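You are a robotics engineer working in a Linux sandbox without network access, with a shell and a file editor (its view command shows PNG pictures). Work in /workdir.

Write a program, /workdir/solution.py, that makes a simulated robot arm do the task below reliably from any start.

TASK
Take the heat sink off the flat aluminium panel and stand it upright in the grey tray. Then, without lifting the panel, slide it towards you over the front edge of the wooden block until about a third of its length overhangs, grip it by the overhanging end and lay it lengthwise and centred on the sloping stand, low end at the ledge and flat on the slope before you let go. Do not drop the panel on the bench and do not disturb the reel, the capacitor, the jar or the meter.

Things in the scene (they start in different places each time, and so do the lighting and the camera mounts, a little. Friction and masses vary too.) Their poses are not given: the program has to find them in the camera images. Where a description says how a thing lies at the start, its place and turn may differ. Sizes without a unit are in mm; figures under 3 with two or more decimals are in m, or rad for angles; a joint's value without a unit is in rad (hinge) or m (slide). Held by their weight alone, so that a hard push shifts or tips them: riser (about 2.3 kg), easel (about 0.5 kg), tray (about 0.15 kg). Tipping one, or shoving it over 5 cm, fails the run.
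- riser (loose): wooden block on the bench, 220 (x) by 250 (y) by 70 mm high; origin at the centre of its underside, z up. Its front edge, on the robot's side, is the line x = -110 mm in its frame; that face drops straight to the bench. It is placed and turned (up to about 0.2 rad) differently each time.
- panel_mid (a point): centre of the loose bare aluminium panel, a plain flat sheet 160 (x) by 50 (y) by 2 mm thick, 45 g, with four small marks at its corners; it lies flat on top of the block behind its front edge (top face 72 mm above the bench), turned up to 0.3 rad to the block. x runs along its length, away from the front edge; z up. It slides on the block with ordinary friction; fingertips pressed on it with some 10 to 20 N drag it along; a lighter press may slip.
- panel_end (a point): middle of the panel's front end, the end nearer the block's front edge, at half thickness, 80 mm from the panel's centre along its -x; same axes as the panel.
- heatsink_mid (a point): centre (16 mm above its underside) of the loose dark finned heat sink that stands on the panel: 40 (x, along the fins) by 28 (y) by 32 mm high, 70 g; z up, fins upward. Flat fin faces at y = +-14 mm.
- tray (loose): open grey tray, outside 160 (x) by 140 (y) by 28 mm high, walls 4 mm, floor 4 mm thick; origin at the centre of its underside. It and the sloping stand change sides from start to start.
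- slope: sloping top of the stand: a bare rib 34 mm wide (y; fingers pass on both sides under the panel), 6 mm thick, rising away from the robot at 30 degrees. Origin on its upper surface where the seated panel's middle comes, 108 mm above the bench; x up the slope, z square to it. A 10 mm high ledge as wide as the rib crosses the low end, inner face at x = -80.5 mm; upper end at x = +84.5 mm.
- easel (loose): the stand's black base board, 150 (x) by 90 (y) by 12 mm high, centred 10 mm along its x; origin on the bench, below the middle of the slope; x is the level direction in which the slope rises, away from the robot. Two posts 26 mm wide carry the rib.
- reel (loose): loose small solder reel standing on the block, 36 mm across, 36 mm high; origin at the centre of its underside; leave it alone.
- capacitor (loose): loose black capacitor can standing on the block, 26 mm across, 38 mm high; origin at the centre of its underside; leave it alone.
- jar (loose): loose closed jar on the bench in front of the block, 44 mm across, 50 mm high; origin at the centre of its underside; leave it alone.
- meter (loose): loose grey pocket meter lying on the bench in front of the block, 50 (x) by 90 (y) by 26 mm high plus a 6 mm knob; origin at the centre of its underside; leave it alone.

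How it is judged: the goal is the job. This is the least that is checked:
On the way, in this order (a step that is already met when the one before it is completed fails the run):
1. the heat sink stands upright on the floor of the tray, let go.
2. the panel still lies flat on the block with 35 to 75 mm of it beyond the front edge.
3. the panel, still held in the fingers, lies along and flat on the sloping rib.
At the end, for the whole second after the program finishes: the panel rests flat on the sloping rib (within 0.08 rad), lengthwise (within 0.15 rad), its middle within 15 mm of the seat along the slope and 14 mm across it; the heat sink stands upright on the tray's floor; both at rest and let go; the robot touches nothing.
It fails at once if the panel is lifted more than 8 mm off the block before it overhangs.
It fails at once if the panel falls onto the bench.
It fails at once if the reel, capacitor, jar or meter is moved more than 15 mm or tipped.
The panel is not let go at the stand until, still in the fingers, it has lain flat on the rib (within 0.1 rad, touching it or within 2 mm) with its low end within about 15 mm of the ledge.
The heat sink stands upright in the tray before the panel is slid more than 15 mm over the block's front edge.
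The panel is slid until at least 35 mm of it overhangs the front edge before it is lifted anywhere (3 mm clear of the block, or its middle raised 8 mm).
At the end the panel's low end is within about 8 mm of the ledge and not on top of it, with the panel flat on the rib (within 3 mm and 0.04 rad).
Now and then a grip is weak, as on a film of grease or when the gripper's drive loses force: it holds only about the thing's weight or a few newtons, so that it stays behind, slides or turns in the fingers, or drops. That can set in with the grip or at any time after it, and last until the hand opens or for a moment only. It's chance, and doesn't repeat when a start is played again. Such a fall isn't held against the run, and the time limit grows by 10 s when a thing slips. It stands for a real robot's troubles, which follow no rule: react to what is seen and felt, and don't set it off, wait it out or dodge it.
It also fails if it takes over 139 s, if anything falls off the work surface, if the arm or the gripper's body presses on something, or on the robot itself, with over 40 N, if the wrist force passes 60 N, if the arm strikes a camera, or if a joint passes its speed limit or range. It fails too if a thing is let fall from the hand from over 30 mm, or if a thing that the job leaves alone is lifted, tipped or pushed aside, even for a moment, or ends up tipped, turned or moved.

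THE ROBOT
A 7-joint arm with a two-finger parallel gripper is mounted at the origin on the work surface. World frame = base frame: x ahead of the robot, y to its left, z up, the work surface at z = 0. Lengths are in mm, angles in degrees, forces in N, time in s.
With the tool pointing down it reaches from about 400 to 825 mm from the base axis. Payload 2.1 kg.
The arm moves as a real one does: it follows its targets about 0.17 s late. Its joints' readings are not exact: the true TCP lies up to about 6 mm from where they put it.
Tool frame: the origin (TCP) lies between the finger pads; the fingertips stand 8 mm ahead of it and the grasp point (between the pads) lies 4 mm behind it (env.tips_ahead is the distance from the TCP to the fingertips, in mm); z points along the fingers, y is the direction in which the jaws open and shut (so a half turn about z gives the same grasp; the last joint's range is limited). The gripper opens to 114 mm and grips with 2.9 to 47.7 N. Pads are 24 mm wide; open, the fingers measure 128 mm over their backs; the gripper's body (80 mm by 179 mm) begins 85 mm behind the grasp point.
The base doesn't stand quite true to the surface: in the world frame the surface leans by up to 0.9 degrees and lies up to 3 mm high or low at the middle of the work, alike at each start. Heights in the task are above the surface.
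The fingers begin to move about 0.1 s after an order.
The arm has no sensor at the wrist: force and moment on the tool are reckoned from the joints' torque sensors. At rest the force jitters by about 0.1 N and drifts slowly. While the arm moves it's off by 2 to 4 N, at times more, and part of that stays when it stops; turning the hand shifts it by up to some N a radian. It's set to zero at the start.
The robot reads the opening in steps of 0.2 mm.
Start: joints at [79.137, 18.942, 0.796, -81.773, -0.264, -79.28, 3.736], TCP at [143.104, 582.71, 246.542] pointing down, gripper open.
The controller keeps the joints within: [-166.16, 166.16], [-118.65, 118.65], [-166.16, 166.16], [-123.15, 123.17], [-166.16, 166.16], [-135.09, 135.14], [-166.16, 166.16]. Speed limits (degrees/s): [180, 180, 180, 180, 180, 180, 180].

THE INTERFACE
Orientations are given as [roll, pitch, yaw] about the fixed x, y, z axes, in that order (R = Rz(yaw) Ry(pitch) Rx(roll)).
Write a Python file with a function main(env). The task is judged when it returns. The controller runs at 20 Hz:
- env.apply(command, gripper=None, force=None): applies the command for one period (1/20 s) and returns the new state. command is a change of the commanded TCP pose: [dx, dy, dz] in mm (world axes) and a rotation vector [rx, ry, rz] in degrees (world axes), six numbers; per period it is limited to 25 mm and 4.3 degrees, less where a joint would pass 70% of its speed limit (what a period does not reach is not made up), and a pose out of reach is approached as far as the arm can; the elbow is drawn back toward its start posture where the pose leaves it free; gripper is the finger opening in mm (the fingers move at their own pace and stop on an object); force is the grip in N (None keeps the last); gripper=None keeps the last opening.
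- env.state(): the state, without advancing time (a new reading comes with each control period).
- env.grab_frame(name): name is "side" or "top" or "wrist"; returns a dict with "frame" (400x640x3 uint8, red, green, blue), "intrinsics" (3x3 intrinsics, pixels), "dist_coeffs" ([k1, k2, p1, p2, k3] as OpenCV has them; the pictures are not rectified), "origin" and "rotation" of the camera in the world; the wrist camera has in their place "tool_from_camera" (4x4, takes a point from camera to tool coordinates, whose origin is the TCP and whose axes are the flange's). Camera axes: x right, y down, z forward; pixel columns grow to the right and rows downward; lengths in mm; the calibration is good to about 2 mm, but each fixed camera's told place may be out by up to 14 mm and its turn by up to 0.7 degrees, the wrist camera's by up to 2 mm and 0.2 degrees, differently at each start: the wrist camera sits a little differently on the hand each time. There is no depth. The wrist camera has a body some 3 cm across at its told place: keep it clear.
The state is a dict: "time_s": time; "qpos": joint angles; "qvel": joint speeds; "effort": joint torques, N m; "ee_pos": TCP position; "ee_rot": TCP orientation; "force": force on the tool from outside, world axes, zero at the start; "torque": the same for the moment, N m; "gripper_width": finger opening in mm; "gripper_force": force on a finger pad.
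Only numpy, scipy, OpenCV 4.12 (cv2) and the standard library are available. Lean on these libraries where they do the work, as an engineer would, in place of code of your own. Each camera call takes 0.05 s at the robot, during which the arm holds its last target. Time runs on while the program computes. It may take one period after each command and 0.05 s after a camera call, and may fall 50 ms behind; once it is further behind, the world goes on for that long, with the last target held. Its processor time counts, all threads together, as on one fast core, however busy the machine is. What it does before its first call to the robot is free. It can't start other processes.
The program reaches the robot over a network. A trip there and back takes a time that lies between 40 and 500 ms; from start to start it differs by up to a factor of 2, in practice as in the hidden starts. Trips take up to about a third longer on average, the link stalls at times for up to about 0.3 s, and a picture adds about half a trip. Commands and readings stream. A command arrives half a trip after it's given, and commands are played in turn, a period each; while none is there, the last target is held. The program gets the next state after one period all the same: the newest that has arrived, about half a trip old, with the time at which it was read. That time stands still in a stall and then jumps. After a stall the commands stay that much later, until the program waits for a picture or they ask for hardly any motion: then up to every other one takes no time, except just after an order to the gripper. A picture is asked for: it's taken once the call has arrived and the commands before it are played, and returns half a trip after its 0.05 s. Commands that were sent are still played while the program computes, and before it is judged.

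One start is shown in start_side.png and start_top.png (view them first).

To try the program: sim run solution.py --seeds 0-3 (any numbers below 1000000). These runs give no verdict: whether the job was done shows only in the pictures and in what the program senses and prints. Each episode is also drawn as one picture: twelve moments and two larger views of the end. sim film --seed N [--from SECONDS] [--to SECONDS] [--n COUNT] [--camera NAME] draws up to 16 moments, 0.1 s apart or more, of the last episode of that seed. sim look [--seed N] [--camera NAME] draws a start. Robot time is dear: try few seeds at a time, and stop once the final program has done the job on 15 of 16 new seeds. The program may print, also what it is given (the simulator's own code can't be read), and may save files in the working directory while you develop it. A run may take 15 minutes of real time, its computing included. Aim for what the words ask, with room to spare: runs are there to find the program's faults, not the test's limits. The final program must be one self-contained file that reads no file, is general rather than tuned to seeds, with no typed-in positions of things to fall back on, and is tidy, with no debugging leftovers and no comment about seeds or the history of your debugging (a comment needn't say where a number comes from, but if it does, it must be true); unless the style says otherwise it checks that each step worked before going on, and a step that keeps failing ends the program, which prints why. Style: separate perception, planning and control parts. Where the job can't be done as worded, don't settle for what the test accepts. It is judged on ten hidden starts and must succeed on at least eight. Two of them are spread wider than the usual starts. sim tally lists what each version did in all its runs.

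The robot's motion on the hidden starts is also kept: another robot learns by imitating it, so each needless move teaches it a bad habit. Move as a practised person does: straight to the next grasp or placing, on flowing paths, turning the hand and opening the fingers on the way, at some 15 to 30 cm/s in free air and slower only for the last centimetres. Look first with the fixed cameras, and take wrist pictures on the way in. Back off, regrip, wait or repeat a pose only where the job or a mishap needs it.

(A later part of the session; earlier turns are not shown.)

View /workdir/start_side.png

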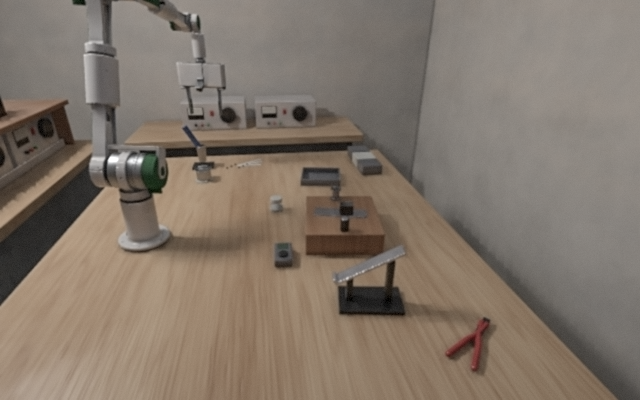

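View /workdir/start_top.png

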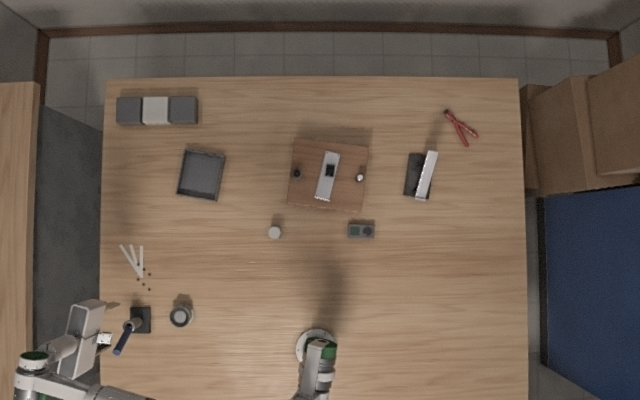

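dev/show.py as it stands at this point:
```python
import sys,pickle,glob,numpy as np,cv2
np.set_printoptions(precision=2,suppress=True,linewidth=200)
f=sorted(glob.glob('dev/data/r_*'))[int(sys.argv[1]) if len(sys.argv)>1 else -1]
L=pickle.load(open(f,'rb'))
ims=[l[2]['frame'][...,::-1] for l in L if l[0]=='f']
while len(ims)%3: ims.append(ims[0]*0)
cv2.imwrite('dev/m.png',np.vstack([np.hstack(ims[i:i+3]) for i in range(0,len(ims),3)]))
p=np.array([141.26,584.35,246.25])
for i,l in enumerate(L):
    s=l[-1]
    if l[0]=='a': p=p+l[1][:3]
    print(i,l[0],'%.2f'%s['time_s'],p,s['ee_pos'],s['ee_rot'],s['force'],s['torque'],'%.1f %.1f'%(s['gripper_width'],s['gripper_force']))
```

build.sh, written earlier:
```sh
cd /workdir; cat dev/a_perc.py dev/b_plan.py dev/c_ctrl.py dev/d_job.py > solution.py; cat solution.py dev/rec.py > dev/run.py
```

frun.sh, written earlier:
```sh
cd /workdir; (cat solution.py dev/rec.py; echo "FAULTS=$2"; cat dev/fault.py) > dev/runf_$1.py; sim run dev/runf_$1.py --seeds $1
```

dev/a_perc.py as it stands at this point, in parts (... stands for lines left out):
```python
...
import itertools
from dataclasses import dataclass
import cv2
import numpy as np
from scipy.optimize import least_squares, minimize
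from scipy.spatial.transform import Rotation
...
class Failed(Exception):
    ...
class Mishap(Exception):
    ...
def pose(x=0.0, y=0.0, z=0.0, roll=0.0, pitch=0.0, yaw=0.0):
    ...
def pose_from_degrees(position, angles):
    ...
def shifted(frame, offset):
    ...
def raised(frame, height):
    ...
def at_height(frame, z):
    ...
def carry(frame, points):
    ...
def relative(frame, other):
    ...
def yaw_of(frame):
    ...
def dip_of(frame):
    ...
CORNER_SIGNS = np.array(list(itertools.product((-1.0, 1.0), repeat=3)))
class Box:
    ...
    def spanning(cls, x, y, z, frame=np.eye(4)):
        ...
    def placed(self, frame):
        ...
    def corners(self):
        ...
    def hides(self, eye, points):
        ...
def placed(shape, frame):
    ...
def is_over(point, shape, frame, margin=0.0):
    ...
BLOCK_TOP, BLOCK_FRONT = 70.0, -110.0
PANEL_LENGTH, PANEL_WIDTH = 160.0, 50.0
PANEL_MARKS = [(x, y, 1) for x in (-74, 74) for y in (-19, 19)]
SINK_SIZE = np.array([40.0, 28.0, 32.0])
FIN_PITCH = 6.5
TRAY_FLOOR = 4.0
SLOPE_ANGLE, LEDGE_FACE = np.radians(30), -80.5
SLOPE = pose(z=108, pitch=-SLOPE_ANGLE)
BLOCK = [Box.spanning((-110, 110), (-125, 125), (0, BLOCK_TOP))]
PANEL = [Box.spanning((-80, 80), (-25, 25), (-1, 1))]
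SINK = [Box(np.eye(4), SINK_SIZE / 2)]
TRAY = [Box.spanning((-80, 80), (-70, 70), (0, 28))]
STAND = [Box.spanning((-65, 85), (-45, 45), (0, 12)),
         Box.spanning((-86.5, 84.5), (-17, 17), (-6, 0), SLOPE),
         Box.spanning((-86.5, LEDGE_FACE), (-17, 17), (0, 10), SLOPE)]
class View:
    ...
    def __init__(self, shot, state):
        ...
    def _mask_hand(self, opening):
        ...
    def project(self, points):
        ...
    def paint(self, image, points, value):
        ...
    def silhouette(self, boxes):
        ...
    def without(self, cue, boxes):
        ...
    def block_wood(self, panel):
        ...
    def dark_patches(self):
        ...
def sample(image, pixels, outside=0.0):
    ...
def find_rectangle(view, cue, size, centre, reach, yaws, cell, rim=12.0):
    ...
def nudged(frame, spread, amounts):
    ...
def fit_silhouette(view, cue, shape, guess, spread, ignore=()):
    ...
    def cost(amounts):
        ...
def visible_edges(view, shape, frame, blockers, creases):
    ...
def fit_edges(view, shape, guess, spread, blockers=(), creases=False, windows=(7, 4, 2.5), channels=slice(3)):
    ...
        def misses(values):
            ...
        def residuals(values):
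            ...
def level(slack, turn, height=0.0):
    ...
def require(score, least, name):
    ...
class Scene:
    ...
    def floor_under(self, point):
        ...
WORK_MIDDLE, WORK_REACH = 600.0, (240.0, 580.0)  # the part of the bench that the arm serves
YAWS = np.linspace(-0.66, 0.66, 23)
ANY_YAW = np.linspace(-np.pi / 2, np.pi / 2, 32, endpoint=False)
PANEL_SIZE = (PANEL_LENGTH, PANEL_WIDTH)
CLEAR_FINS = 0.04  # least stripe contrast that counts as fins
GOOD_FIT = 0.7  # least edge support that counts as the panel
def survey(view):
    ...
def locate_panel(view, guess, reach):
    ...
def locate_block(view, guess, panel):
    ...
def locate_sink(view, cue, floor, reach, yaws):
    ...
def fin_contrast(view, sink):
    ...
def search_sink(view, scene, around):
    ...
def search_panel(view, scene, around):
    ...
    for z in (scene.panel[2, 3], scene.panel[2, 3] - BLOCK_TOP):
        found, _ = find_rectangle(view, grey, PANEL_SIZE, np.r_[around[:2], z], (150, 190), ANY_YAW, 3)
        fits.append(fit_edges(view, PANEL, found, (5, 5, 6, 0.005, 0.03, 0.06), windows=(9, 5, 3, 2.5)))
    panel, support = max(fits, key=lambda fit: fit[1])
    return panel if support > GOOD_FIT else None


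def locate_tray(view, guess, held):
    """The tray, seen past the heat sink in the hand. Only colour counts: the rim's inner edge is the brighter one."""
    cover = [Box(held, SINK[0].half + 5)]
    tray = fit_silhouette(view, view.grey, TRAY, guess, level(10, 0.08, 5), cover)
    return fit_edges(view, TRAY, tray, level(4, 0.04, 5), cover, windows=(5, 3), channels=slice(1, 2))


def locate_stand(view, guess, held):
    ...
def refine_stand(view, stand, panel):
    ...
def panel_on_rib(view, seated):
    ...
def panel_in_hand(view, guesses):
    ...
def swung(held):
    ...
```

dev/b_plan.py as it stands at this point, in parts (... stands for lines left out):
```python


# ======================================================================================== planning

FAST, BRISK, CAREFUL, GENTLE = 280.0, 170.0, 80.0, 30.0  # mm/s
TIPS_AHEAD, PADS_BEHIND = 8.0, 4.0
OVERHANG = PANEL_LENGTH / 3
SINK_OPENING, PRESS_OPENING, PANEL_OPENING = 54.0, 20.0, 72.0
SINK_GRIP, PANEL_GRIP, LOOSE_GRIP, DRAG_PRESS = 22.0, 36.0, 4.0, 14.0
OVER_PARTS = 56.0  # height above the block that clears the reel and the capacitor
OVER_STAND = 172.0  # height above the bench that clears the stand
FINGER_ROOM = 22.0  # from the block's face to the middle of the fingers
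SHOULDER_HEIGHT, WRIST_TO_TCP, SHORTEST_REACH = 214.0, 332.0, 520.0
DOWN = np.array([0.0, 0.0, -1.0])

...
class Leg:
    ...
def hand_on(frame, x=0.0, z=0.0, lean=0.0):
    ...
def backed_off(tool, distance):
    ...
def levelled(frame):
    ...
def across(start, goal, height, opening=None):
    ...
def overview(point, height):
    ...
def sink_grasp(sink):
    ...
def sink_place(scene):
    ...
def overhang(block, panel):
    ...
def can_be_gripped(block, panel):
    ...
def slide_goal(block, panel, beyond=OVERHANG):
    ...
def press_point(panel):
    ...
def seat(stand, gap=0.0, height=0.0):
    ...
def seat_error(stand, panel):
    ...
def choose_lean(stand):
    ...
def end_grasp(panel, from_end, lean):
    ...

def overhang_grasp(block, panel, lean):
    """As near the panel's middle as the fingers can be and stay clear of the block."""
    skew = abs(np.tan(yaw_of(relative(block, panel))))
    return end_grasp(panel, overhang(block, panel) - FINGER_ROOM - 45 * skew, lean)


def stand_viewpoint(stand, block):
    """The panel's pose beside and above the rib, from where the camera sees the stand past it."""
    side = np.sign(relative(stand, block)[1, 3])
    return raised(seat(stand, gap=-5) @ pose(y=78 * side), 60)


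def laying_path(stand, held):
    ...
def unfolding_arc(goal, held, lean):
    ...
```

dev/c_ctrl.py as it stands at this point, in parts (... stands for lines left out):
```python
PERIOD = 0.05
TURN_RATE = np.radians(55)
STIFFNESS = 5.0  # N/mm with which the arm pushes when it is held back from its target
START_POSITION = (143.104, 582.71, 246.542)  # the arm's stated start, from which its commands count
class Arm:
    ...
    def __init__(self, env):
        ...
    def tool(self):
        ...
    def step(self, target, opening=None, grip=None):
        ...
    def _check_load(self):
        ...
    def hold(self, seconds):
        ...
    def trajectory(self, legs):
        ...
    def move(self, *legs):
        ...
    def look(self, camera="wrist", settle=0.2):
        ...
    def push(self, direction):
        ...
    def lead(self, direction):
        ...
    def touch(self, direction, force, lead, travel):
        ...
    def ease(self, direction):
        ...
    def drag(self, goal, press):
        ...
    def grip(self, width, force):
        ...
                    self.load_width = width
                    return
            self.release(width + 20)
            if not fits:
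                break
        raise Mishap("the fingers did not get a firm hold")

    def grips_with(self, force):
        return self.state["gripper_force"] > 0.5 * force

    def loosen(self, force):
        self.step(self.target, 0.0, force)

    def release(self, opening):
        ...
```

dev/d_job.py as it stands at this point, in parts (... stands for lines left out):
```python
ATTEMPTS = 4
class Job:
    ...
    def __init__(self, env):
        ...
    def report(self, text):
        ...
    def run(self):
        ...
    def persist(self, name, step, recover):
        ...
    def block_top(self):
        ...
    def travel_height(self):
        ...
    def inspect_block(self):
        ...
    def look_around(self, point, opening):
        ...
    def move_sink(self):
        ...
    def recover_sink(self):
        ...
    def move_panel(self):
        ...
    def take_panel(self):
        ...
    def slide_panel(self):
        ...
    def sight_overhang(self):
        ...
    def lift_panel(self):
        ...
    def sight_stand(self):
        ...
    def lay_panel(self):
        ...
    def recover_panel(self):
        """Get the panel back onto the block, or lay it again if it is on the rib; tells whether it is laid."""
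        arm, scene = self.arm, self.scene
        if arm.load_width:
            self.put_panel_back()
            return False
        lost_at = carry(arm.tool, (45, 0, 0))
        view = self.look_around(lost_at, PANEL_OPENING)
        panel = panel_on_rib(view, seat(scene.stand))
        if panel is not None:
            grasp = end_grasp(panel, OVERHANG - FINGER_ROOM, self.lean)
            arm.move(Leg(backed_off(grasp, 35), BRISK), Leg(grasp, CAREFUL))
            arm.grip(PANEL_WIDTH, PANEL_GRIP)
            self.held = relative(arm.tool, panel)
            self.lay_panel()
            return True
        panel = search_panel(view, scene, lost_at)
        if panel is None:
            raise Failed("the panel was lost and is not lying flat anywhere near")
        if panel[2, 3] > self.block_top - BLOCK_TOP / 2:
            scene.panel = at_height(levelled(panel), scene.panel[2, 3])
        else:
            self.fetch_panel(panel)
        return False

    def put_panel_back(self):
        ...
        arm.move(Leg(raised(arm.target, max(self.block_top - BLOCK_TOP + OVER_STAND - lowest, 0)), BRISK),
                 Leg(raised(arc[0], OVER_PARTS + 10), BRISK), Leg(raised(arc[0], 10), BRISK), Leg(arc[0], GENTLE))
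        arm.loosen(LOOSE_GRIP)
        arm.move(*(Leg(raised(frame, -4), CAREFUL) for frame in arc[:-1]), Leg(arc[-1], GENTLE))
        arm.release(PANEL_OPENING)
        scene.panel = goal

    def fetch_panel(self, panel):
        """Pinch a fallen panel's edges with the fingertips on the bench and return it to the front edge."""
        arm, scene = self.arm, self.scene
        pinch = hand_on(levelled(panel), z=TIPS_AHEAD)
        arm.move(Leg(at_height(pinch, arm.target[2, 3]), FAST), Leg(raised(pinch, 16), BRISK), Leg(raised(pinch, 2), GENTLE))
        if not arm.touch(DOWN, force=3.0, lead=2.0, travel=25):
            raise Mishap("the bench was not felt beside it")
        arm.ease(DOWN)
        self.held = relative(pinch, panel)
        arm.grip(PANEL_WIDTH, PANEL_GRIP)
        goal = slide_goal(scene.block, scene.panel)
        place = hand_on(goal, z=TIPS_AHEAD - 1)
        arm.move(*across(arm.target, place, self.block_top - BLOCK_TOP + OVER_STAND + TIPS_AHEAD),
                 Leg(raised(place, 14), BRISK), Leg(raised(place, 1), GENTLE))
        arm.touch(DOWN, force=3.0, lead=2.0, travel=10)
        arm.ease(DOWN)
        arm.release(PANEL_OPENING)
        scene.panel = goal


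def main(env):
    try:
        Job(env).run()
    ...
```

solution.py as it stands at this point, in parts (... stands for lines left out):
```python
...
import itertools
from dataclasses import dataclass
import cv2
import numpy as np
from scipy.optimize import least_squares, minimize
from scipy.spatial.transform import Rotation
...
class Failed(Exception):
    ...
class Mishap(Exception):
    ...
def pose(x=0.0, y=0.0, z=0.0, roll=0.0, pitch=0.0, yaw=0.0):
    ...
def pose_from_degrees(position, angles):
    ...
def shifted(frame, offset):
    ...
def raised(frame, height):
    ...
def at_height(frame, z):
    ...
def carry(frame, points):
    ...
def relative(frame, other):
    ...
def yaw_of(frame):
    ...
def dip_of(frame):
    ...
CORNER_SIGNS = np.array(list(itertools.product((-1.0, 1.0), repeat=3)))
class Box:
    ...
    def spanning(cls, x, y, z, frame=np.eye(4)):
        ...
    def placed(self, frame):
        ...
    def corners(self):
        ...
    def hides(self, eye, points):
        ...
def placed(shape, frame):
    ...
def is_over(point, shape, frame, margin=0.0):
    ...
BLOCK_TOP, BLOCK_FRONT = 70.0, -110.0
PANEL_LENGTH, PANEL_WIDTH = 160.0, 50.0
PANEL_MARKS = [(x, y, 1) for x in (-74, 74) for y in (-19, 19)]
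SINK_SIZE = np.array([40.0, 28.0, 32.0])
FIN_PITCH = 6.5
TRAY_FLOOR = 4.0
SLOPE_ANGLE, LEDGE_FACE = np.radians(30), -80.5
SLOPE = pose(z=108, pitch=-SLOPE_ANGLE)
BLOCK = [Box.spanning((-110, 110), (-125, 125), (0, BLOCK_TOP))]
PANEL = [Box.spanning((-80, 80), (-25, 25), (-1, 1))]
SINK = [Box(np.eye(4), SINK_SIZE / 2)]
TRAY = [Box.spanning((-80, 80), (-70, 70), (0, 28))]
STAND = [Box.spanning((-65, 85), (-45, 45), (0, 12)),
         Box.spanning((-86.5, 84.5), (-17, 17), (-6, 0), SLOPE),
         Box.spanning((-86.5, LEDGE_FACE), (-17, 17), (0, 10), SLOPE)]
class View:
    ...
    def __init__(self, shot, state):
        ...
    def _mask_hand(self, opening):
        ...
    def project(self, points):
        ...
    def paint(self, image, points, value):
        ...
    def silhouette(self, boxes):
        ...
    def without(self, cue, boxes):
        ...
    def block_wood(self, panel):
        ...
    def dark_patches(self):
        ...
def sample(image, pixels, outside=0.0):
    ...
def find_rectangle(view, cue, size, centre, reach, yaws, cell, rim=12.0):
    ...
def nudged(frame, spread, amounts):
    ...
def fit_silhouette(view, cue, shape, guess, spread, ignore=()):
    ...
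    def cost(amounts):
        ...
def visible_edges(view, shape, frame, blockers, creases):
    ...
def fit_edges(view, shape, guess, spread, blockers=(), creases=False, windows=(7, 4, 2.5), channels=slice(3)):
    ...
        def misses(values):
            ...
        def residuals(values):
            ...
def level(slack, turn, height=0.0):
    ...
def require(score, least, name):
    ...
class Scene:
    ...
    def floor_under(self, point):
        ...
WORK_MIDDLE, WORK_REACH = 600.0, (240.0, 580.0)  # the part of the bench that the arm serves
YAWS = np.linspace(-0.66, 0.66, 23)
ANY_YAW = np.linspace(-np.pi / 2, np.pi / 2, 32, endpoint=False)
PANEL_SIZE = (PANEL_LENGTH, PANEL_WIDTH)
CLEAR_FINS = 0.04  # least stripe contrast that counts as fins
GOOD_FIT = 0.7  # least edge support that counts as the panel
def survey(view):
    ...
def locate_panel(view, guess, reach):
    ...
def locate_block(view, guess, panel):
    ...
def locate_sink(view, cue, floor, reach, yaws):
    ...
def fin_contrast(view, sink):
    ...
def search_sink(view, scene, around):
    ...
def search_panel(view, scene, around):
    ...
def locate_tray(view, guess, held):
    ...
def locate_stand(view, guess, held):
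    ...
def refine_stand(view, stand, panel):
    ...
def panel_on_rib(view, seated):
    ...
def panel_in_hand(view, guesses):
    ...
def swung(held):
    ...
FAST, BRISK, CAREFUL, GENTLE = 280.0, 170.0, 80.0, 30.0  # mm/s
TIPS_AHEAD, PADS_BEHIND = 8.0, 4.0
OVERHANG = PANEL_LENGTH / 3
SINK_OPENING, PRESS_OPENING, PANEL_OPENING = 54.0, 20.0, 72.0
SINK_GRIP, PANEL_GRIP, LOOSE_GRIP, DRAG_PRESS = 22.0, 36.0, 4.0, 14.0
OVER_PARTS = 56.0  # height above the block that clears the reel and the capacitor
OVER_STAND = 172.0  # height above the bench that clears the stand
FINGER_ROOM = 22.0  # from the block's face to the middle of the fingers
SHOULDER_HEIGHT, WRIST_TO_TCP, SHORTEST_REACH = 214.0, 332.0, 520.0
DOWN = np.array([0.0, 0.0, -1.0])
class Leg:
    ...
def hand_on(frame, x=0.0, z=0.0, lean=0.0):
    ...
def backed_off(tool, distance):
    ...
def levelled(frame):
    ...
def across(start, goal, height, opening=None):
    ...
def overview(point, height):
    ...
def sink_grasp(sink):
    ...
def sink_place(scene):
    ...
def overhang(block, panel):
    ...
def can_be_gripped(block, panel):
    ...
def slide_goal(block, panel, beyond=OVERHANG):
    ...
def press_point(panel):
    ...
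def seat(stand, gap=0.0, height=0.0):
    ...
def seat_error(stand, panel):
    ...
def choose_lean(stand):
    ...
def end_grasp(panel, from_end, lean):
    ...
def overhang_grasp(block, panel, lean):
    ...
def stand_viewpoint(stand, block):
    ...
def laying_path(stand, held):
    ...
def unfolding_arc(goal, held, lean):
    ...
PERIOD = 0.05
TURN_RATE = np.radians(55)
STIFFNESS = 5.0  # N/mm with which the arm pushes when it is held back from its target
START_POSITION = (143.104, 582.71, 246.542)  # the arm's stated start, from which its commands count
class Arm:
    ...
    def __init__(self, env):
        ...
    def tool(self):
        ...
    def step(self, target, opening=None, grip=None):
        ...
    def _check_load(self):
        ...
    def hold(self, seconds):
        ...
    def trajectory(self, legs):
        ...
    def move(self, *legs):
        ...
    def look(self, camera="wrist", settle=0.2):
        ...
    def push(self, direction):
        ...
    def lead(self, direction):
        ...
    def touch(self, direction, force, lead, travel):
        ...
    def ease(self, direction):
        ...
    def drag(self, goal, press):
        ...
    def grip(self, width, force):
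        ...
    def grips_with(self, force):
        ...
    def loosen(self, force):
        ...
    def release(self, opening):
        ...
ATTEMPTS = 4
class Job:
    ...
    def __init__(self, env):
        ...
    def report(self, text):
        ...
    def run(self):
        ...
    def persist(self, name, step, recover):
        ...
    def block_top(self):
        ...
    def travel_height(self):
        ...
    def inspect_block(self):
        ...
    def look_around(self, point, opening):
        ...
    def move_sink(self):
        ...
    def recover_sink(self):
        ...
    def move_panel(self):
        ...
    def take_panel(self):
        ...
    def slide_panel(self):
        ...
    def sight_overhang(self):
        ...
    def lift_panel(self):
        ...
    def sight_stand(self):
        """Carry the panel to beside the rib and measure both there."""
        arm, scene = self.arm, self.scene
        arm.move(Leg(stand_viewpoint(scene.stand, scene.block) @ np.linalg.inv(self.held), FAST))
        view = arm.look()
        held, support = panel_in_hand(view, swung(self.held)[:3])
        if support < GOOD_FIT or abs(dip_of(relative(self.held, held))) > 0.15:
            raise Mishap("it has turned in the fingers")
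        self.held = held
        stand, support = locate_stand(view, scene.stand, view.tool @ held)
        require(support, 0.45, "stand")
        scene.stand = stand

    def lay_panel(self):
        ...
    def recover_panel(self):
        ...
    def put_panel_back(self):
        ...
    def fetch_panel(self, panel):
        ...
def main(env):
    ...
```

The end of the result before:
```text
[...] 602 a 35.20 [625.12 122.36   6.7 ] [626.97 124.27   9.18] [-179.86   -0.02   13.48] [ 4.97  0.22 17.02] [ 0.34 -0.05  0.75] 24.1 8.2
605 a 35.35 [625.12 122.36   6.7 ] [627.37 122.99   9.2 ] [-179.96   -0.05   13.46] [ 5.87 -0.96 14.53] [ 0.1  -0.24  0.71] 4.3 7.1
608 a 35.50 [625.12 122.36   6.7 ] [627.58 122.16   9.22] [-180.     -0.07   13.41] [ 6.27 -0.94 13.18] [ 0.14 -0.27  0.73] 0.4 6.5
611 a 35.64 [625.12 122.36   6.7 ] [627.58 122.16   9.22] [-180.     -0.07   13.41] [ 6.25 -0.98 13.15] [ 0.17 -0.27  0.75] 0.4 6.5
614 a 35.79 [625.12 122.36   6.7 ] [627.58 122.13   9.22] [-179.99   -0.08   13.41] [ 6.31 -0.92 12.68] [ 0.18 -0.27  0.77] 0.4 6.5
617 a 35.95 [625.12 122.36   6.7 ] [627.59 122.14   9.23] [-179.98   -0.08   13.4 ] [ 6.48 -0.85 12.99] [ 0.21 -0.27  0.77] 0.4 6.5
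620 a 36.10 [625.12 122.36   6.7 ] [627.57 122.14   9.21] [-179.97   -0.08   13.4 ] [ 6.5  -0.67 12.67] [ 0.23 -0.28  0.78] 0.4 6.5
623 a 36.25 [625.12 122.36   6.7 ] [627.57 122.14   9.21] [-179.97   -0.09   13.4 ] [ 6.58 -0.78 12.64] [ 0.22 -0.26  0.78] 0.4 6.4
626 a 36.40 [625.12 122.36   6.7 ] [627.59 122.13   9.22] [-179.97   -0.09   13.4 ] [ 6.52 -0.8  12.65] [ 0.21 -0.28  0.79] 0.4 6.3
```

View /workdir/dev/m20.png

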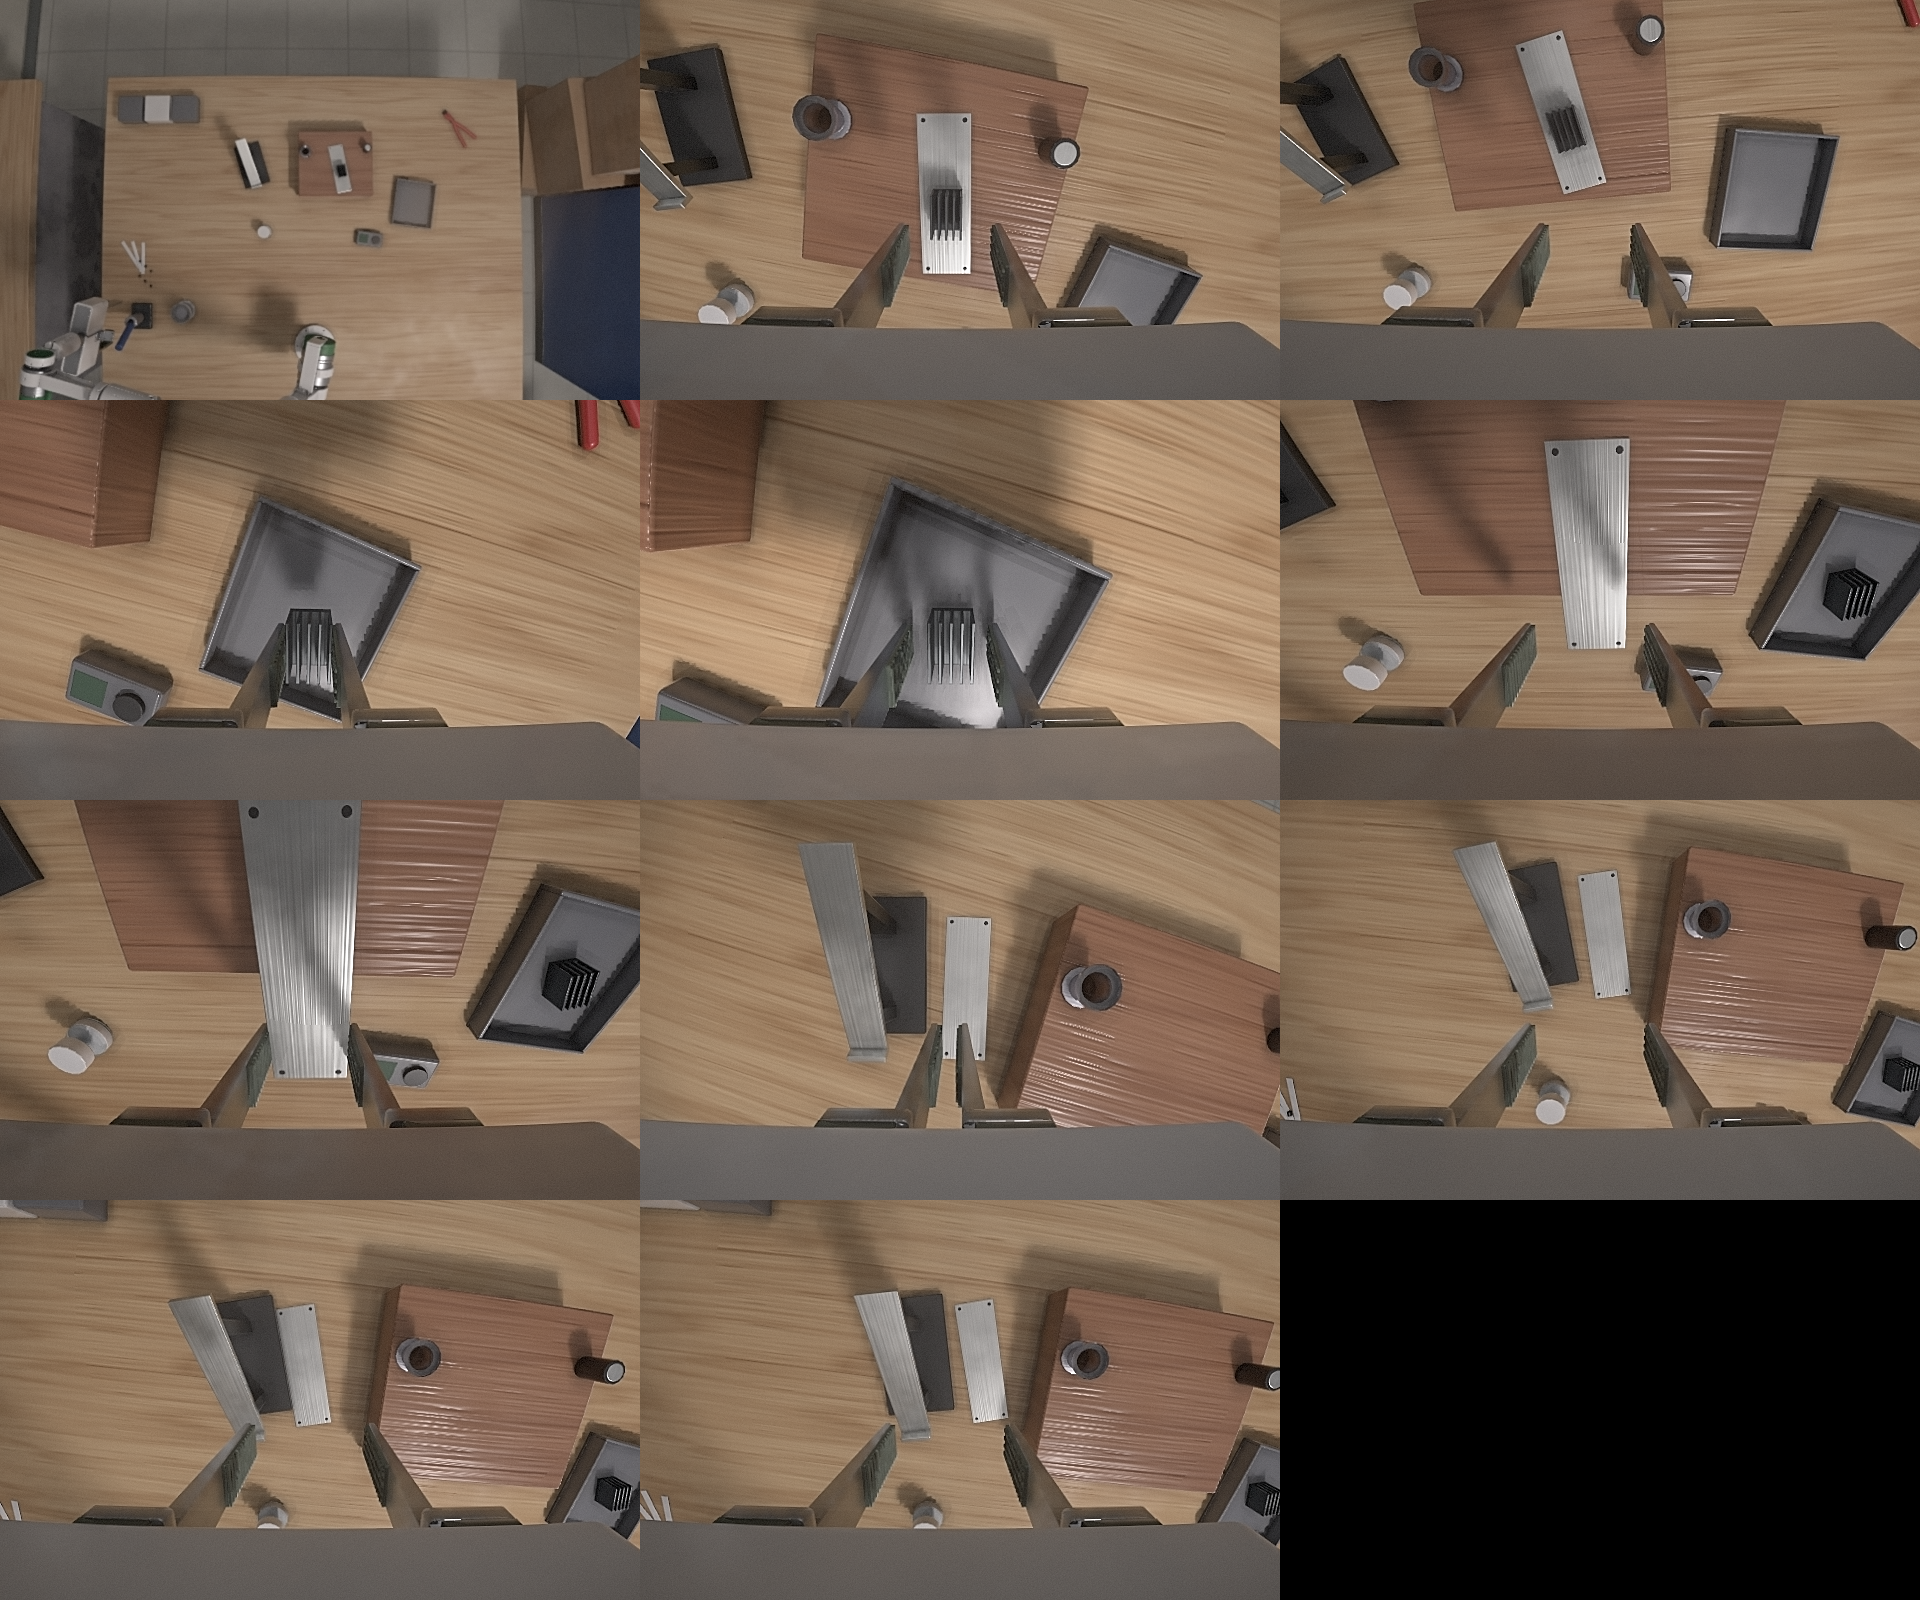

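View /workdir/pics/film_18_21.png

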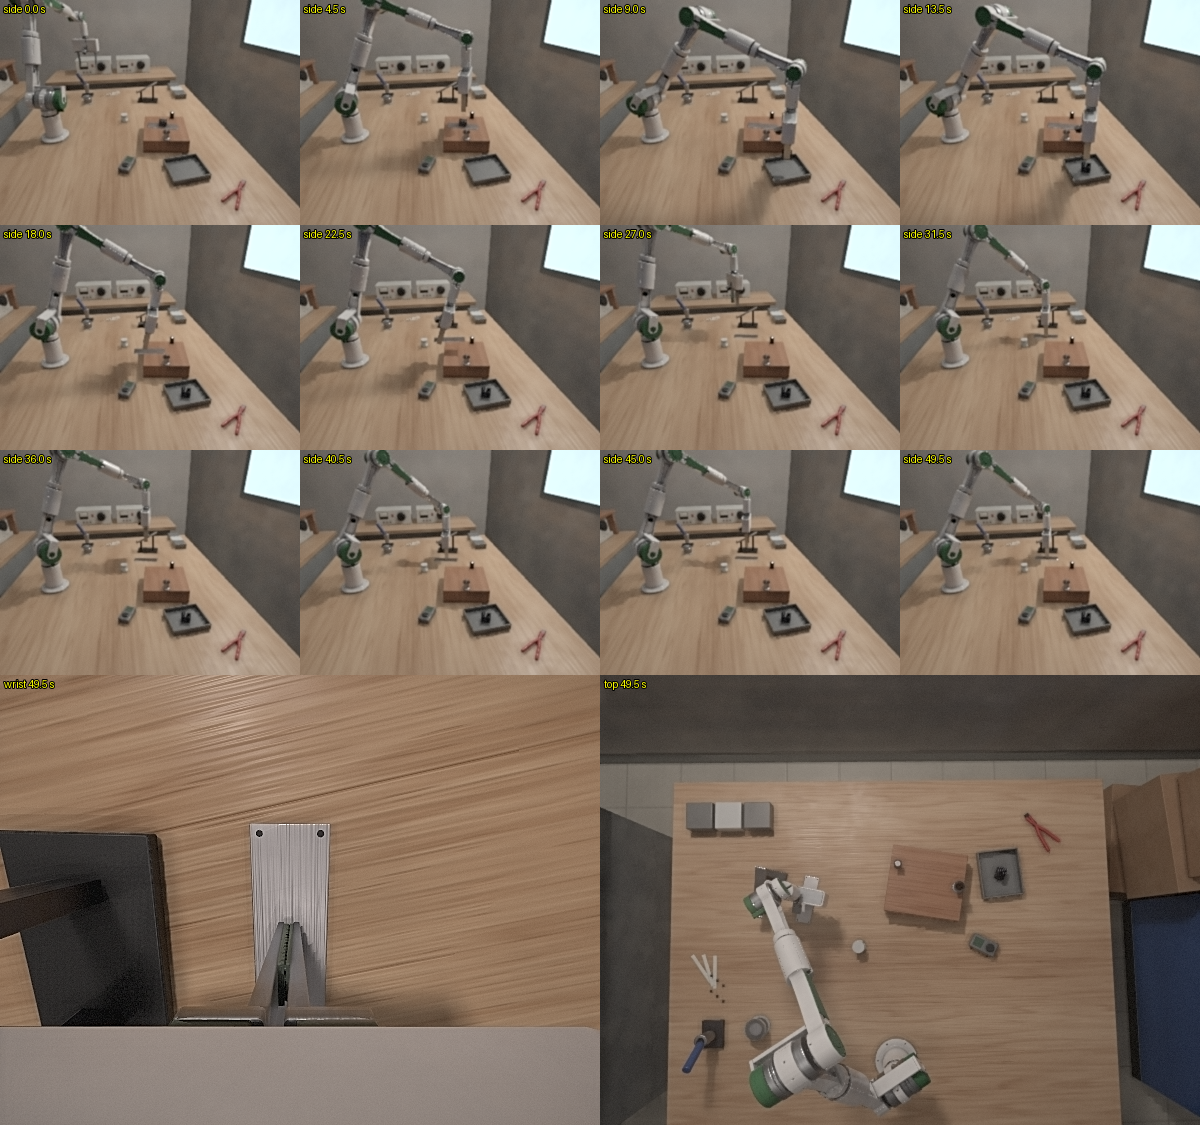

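```bash
cd /workdir; cat > dev/p2.py <<'E'

def main(env):
    j=Job(env); j.inspect_block(); j.move_sink(); arm=j.arm; sc=j.scene
    panel=sc.panel
    for force,lead,lean in ((5,3.5,0),(12,5,0),(8,3.5,0.35)):
        pinch=hand_on(panel,z=TIPS_AHEAD*np.cos(lean)+12*np.sin(lean)-1,lean=lean)
        arm.move(*across(arm.target,pinch,j.travel_height,62),Leg(raised(pinch,12),BRISK),Leg(raised(pinch,0),GENTLE))
        arm.touch(DOWN,8,lead,12); z0=arm.tool[2,3]
        for w in np.arange(62,44,-1.0): arm.step(arm.target,w,force)
        arm.hold(1.0); s=arm.state; print(force,lead,lean,'closed',s['gripper_width'],s['gripper_force'],arm.push(DOWN),arm.tool[2,3]-z0)
        t=arm.target
        arm.move(Leg(raised(t,20),GENTLE)); arm.hold(.7); v=arm.look(settle=0); s=arm.state; print('  lifted',s['gripper_width'],s['gripper_force'])
        if s['gripper_width']>47:
            arm.step(arm.target,0,20); arm.hold(1.2); print('  firmer',arm.state['gripper_width'],arm.state['gripper_force'])
            arm.move(Leg(raised(t,4),GENTLE))
        arm.release(62)
E
cat solution.py dev/p2.py dev/rec.py > dev/runp.py; sim run dev/runp.py --seeds 21
```

```text
seed 21: ran (37.65 s, 0.16 s of it while the program computed)
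  peaks (forces smoothed over 0.04 s; joint_speed as a share of its limit): {'wrist_N': 14.21, 'joint_speed': 0.33}
  printed:
     12.4 s  the heat sink stands in the tray
    5 3.5 0 closed 53.652 6.6971765876087375 13.936553248939893 -0.17326605014838492
      lifted 49.571999999999996 4.999823793768883
      firmer 0.408 0.0
    12 5 0 closed 45.083999999999996 6.510759222219349 12.824816540264091 -0.26668256886057407
      lifted 45.083999999999996 0.0
    8 3.5 0.35 closed 45.083999999999996 5.3276364517296315 11.55216744604576 -0.22865444918177502
      lifted 45.083999999999996 0.0
    LOG /workdir/dev/data/r_1799221858393.pkl
seed 21 drawn, picture: /workdir/pics/film_20_21.png
1 run
```

```bash
cd /workdir; python3 - <<'E'
s=open('dev/a_perc.py').read()
s=s.replace("def locate_tray",'''def bare_beside(view, panel):
    """Whether there is only wood where the fingertips would come down beside the panel."""
    spots = [Box.spanning((-16, 16), sorted((side * 29, side * 44)), (-1, 0), panel) for side in (-1, 1)]
    return all(cv2.mean(view.grey, view.silhouette([spot]))[0] < 0.25 for spot in spots)


def locate_tray''')
open('dev/a_perc.py','w').write(s)
s=open('dev/b_plan.py').read()
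s=s.replace("def stand_viewpoint",'''def room_for_hand(scene, panel):
    """Whether the hand can come down on a fallen panel without striking the rib or the block."""
    rib = carry(relative(panel, scene.stand @ SLOPE), [(x, y, 0) for x in range(-85, 86, 10) for y in (-17, 17)])
    body_strikes = np.any((abs(rib[:, 0]) < 46) & (abs(rib[:, 1]) < 95) & (rib[:, 2] > 78))
    fingers = carry(panel, [(x, y, 0) for x in (-14, 14) for y in (-56, 56)])
    return not body_strikes and not any(is_over(point, BLOCK, scene.block, margin=4) for point in fingers)


def stand_viewpoint''')
s=s.replace("SINK_OPENING, PRESS_OPENING, PANEL_OPENING = 54.0, 20.0, 72.0","SINK_OPENING, PRESS_OPENING, PANEL_OPENING, PINCH_OPENING = 54.0, 20.0, 72.0, 62.0").replace("LOOSE_GRIP, DRAG_PRESS = 22.0, 36.0, 4.0","LOOSE_GRIP, DRAG_PRESS = 22.0, 36.0, 5.0")
open('dev/b_plan.py','w').write(s)
s=open('dev/c_ctrl.py').read()
s=s.replace("    def grips_with",'''    def pinch(self, width, force):
        """Close slowly on a thin sheet with the fingertips on the bench; they get hold as the hand begins to rise."""
        for opening in np.arange(self.state["gripper_width"], width - 8, -1.0):
            self.step(self.target, opening, force)
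        self.step(self.target, 0.0)
        self.load_width = width
        self.move(Leg(raised(self.target, 6), 6.0))

    def grips_with''')
open('dev/c_ctrl.py','w').write(s)
s=open('dev/d_job.py').read()
s=s.replace('''        else:
            self.fetch_panel(panel)
''','''        elif room_for_hand(scene, panel) and bare_beside(view, panel):
            self.fetch_panel(panel)
        else:
            raise Failed("the panel has fallen where the hand cannot get at it")
''')
a=s.index("    def fetch_panel"); b=s.index("def main")
s=s[:a]+'''    def fetch_panel(self, panel):
        """Pinch a fallen panel and return it to the front edge. A firm grip would squeeze it out of the fingertips."""
        arm, scene = self.arm, self.scene
        pinch = hand_on(levelled(panel), z=TIPS_AHEAD)
        arm.move(Leg(at_height(pinch, arm.target[2, 3]), FAST, PINCH_OPENING),
                 Leg(raised(pinch, 16), BRISK), Leg(raised(pinch, 1), GENTLE))
        if not arm.touch(DOWN, force=5.0, lead=3.0, travel=20):
            raise Mishap("the bench was not felt beside it")
        arm.pinch(PANEL_WIDTH, LOOSE_GRIP)
        goal = slide_goal(scene.block, scene.panel)
        place = hand_on(goal, z=TIPS_AHEAD - 1)
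        arm.move(Leg(at_height(arm.target, self.travel_height), BRISK), Leg(at_height(place, self.travel_height), BRISK),
                 Leg(raised(place, 14), BRISK), Leg(raised(place, 3), GENTLE))
        arm.release(PANEL_OPENING)
        scene.panel = goal


'''+s[b:]
open('dev/d_job.py','w').write(s)
E
sh dev/build.sh; sh dev/frun.sh 21 "[(50,33,12,8)]"; sh dev/frun.sh 23 "[(28,15,8,6),(50,40,0.95,4)]"
```

```text
seed 21: ran (49.33 s, 0.57 s of it while the program computed)
  peaks (forces smoothed over 0.04 s; joint_speed as a share of its limit): {'wrist_N': 28.54, 'joint_speed': 0.44}
  printed:
     12.5 s  the heat sink stands in the tray
     18.6 s  the panel overhangs by 52 mm
    FAULT 22.7167
     23.9 s  panel: it has slipped out of the fingers
     36.6 s  the panel overhangs by 55 mm
     47.7 s  the panel lies on the stand, -2.4 mm from the ledge and 1.0 mm aside
    LOG /workdir/dev/data/r_1799221946112.pkl
seed 21 drawn, picture: /workdir/pics/film_21_21.png
1 run
seed 23: ran (32.85 s, 0.59 s of it while the program computed)
  peaks (forces smoothed over 0.04 s; joint_speed as a share of its limit): {'wrist_N': 15.43, 'joint_speed': 0.41}
  printed:
    FAULT 6.8083
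      7.8 s  heat sink: it has slipped out of the fingers
     18.0 s  the heat sink stands in the tray
     24.6 s  the panel overhangs by 52 mm
    FAULT 28.75
     29.5 s  panel: it has slipped out of the fingers
    Stopped: the panel has fallen where the hand cannot get at it
    LOG /workdir/dev/data/r_1799221976690.pkl
seed 23 drawn, picture: /workdir/pics/film_22_23.png
1 run
```

```bash
cd /workdir; python3 dev/show.py -1 > dev/log.txt; awk '$3>28.8 && $3<29.8' dev/log.txt | cut -c1-170
```

View /workdir/dev/m.png

```text
500 a 28.85 [ 590.04 -177.12  137.25] [ 567.97 -124.28  136.12] [179.66  -5.51  -8.61] [-5.54 -6.51  0.04] [ 0.24 -0.08  0.7 ] 49.2 36.0
501 a 28.89 [ 590.04 -177.12  137.25] [ 572.24 -134.57  136.6 ] [179.62  -6.75  -8.58] [-4.88 -6.63  0.99] [ 0.37 -0.05  0.56] 49.2 36.0
502 a 28.95 [ 590.04 -177.12  137.25] [ 577.54 -148.42  137.19] [179.56  -8.34  -8.61] [-4.9  -7.06 -0.28] [ 0.22 -0.01  0.62] 49.2 36.0
503 a 29.00 [ 590.04 -177.12  137.25] [ 580.89 -159.78  137.78] [179.44  -9.49  -8.73] [-5.33 -7.94 -0.03] [ 0.15 -0.01  0.61] 49.2 36.0
504 f 29.52 [ 590.04 -177.12  137.25] [ 592.09 -177.55  138.24] [179.42 -12.47  -8.61] [-4.99 -7.15  0.76] [ 0.33 -0.01  0.57] 34.5 0.0
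505 a 29.57 [ 590.04 -177.12  137.25] [ 592.35 -176.81  138.17] [179.43 -12.48  -8.55] [-4.87 -8.01  1.14] [ 0.39 -0.02  0.54] 27.7 0.0
506 a 29.62 [ 590.04 -177.12  137.25] [ 592.51 -176.54  138.11] [179.44 -12.49  -8.53] [-4.4  -7.97  1.26] [ 0.45 -0.02  0.49] 22.2 0.0
507 a 29.68 [ 590.04 -177.12  137.25] [ 592.4  -176.93  138.11] [179.44 -12.5   -8.57] [-4.28 -8.11  0.76] [ 0.39 -0.    0.44] 14.3 0.0
508 a 29.73 [ 590.04 -177.12  137.25] [ 592.32 -177.2   138.08] [179.44 -12.5   -8.6 ] [-4.08 -7.83  0.99] [0.37 0.01 0.42] 7.5 0.0
509 a 29.77 [ 590.04 -177.12  137.25] [ 592.26 -177.47  138.07] [179.43 -12.51  -8.61] [-4.1  -7.62  0.76] [0.35 0.01 0.4 ] 3.3 0.0
```

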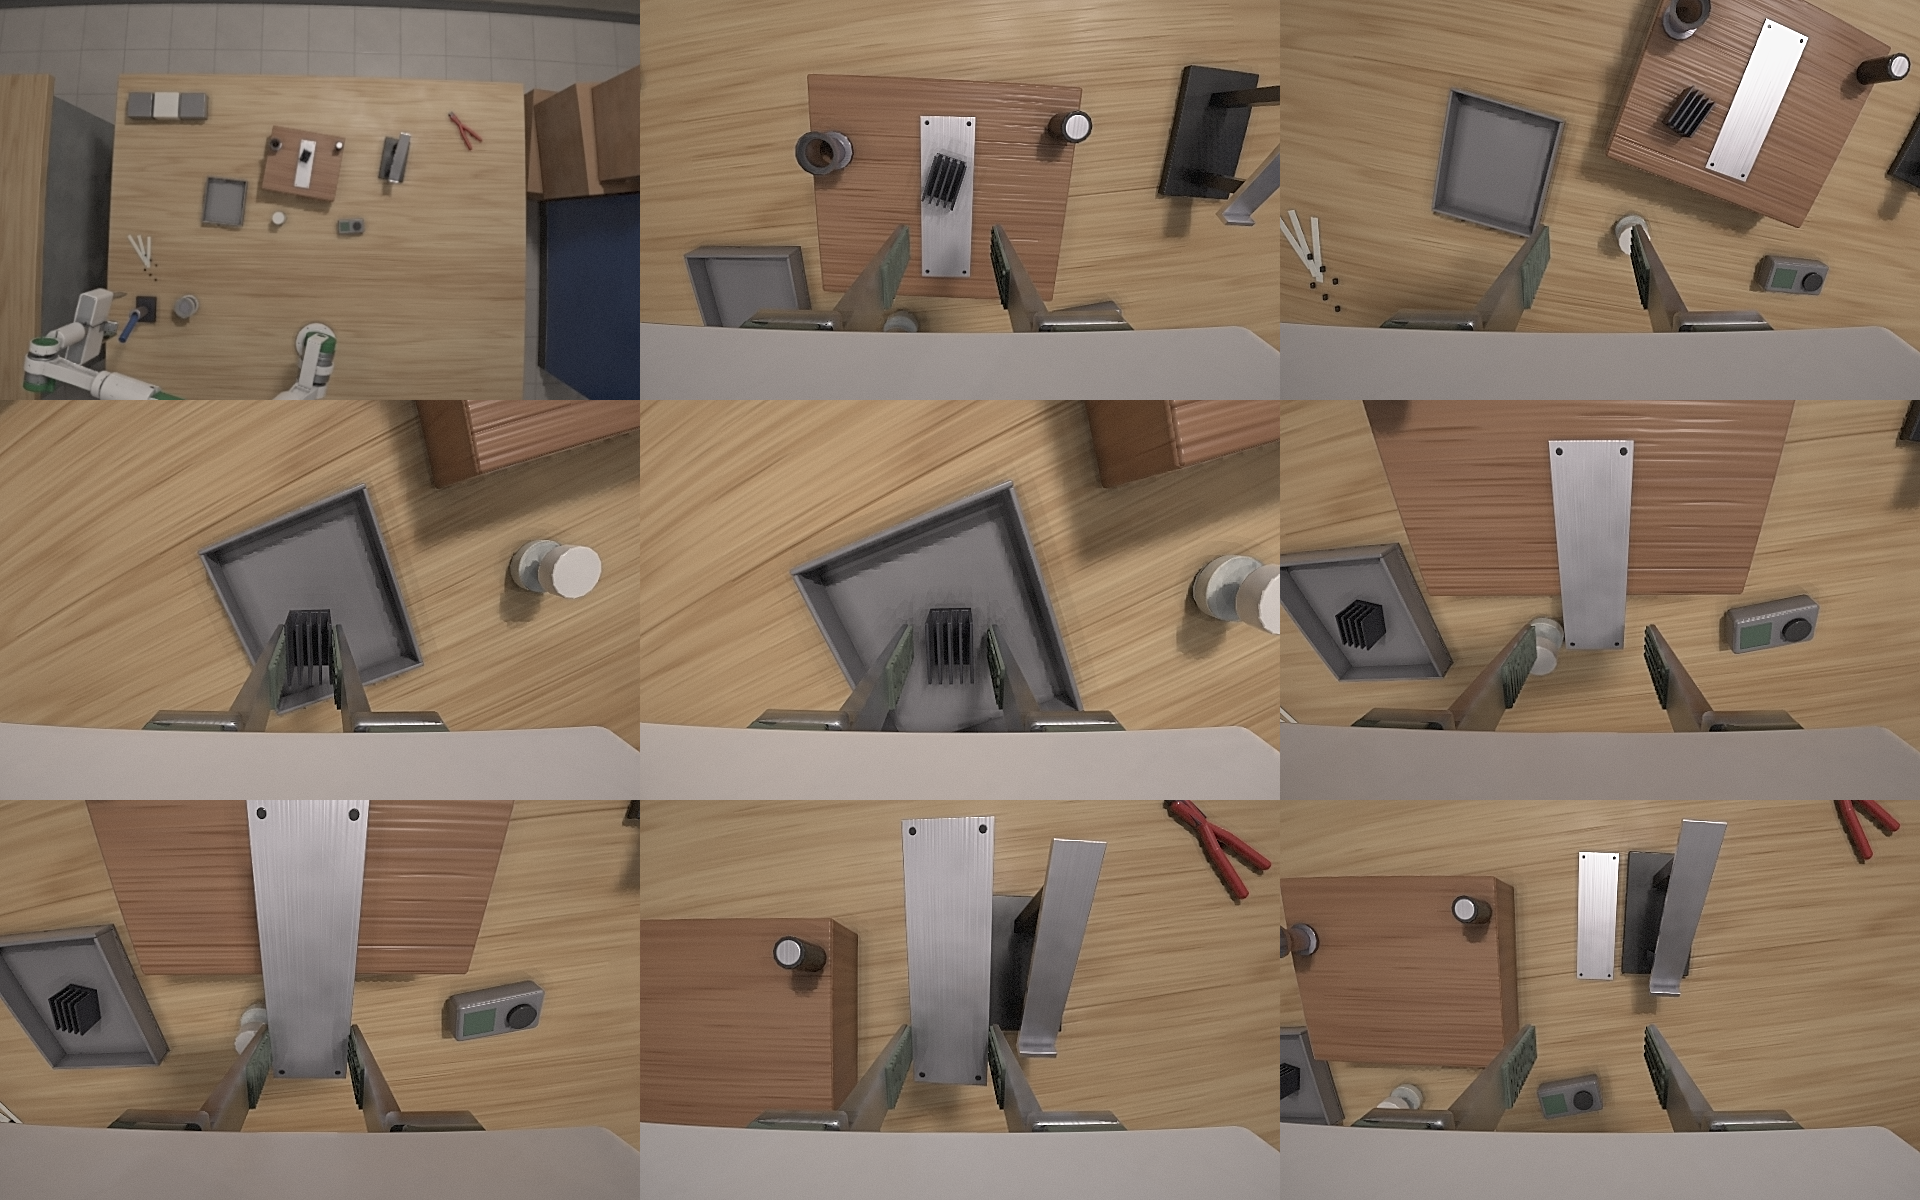

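```bash
cd /workdir; python3 - <<'E'
s=open('dev/d_job.py').read()
s=s.replace("""@ np.linalg.inv(self.held), FAST))
        view = arm.look()""","""@ np.linalg.inv(self.held), FAST))
        view = arm.look(settle=0.35)""")
open('dev/d_job.py','w').write(s)
E
sh dev/build.sh; cat > dev/p3.py <<'E'

_sight=Job.sight_stand
def sight(self):
    if not hasattr(self,'done'):
        self.done=1; arm=self.arm
        arm.move(Leg(shifted(arm.target,(0,0,85)),BRISK))
        w0=arm.state['gripper_width']; h0=self.held
        for d in np.arange(0.3,1.0,0.05):
            arm.step(arm.target,w0+d,3); arm.hold(0.2); g=arm.state['gripper_force']; arm.step(arm.target,0,36); arm.hold(.15)
            h,s=panel_in_hand(arm.look(settle=0),swung(h0)); a=np.degrees(dip_of(relative(h0,h)))
            print('d',round(d,2),'dip',round(a,1),round(s,2),np.round(np.linalg.inv(h)[:3,3],1))
            if a>SWING: break
    _sight(self)
Job.sight_stand=sight
E
(cat solution.py; echo SWING=35; cat dev/p3.py dev/rec.py) > dev/runp.py; sim run dev/runp.py --seeds 24
```

```text
seed 24: ran (63.16 s, 2.88 s of it while the program computed)
  peaks (forces smoothed over 0.04 s; joint_speed as a share of its limit): {'wrist_N': 16.58, 'joint_speed': 0.33}
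  printed:
     12.8 s  the heat sink stands in the tray
     19.6 s  the panel overhangs by 53 mm
    d 0.3 dip -0.8 0.84 [-47.4  -1.6  -0.7]
    d 0.35 dip -0.5 0.84 [-47.7  -1.7  -0.7]
    d 0.4 dip -0.2 0.84 [-48.   -1.7  -0.7]
    d 0.45 dip 0.6 1.0 [-48.8  -1.6  -1.2]
    d 0.5 dip 1.6 1.0 [-49.8  -1.6  -1.7]
    d 0.55 dip 2.5 1.0 [-50.1  -1.6  -1.9]
    d 0.6 dip 3.4 1.0 [-50.3  -1.6  -2. ]
    d 0.65 dip 4.8 1.0 [-51.6  -1.5  -2.9]
    d 0.7 dip 6.1 1.0 [-52.2  -1.5  -3.5]
    d 0.75 dip 7.2 1.0 [-52.5  -1.5  -3.8]
    d 0.8 dip 8.4 1.0 [-53.1  -1.5  -4.2]
    d 0.85 dip 9.6 1.0 [-53.3  -1.5  -4.4]
    d 0.9 dip 10.7 1.0 [-53.5  -1.5  -4.6]
    d 0.95 dip 12.0 1.0 [-53.8  -1.5  -4.8]
     44.0 s  panel: it has turned in the fingers
     50.5 s  the panel overhangs by 56 mm
     61.6 s  the panel lies on the stand, -0.4 mm from the ledge and -2.1 mm aside
    LOG /workdir/dev/data/r_1799222083183.pkl
seed 24 drawn, picture: /workdir/pics/film_23_24.png
1 run
```

```bash
cd /workdir; sed -i 's/np.arange(0.3,1.0,0.05)/[0.5,0.55,0.55,0.6,0.6,0.6,0.65,0.65,0.7,0.7,0.75,0.75,0.8,.8]/; s/arm.hold(0.2); g/arm.hold(0.6); g/' dev/p3.py; (cat solution.py; echo SWING=60; cat dev/p3.py dev/rec.py) > dev/runp.py; sim run dev/runp.py --seeds 25
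```

```text
seed 25: ran (79.98 s, 1.42 s of it while the program computed)
  peaks (forces smoothed over 0.04 s; joint_speed as a share of its limit): {'wrist_N': 35.44, 'joint_speed': 0.32}
  printed:
     12.2 s  the heat sink stands in the tray
     18.7 s  the panel overhangs by 53 mm
    d 0.5 dip 6.8 1.0 [-49.6  -1.1  -1.7]
    d 0.55 dip 7.3 1.0 [-50.3  -1.1  -2.1]
    d 0.55 dip 7.8 1.0 [-50.4  -1.1  -2.1]
    d 0.6 dip 8.3 1.0 [-50.4  -1.2  -1.9]
    d 0.6 dip 9.3 1.0 [-50.6  -1.1  -2.1]
    d 0.6 dip 10.1 0.98 [-50.9  -1.2  -2.1]
    d 0.65 dip 10.8 0.98 [-50.7  -1.2  -1.7]
    d 0.65 dip 11.6 0.98 [-50.7  -1.3  -1.6]
    d 0.7 dip 12.7 1.0 [-51.1  -1.3  -1.8]
    d 0.7 dip 13.5 0.97 [-51.1  -1.4  -1.7]
    d 0.75 dip 14.3 0.95 [-51.   -1.3  -1.5]
    d 0.75 dip 15.4 0.95 [-51.3  -1.4  -1.7]
    d 0.8 dip 16.3 0.95 [-51.6  -1.5  -1.8]
     41.7 s  panel: it has slipped out of the fingers
     54.7 s  the panel overhangs by 56 mm
     63.2 s  panel: laying it again (7.2 mm from the ledge, -4.0 aside, 6.3 high, tilted 0.09, turned 0.01)
     65.1 s  panel: laying it again (2.8 mm from the ledge, -5.4 aside, 7.7 high, tilted 0.09, turned 0.00)
     67.1 s  panel: laying it again (10.6 mm from the ledge, -3.2 aside, 12.1 high, tilted 0.21, turned 0.04)
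     67.1 s  panel: it would not lie in its seat
     76.4 s  panel: it is not seen at the front edge
    Stopped: the panel was lost and is not lying flat anywhere near
    LOG /workdir/dev/data/r_1799222184465.pkl
seed 25 drawn, picture: /workdir/pics/film_24_25.png
1 run
```

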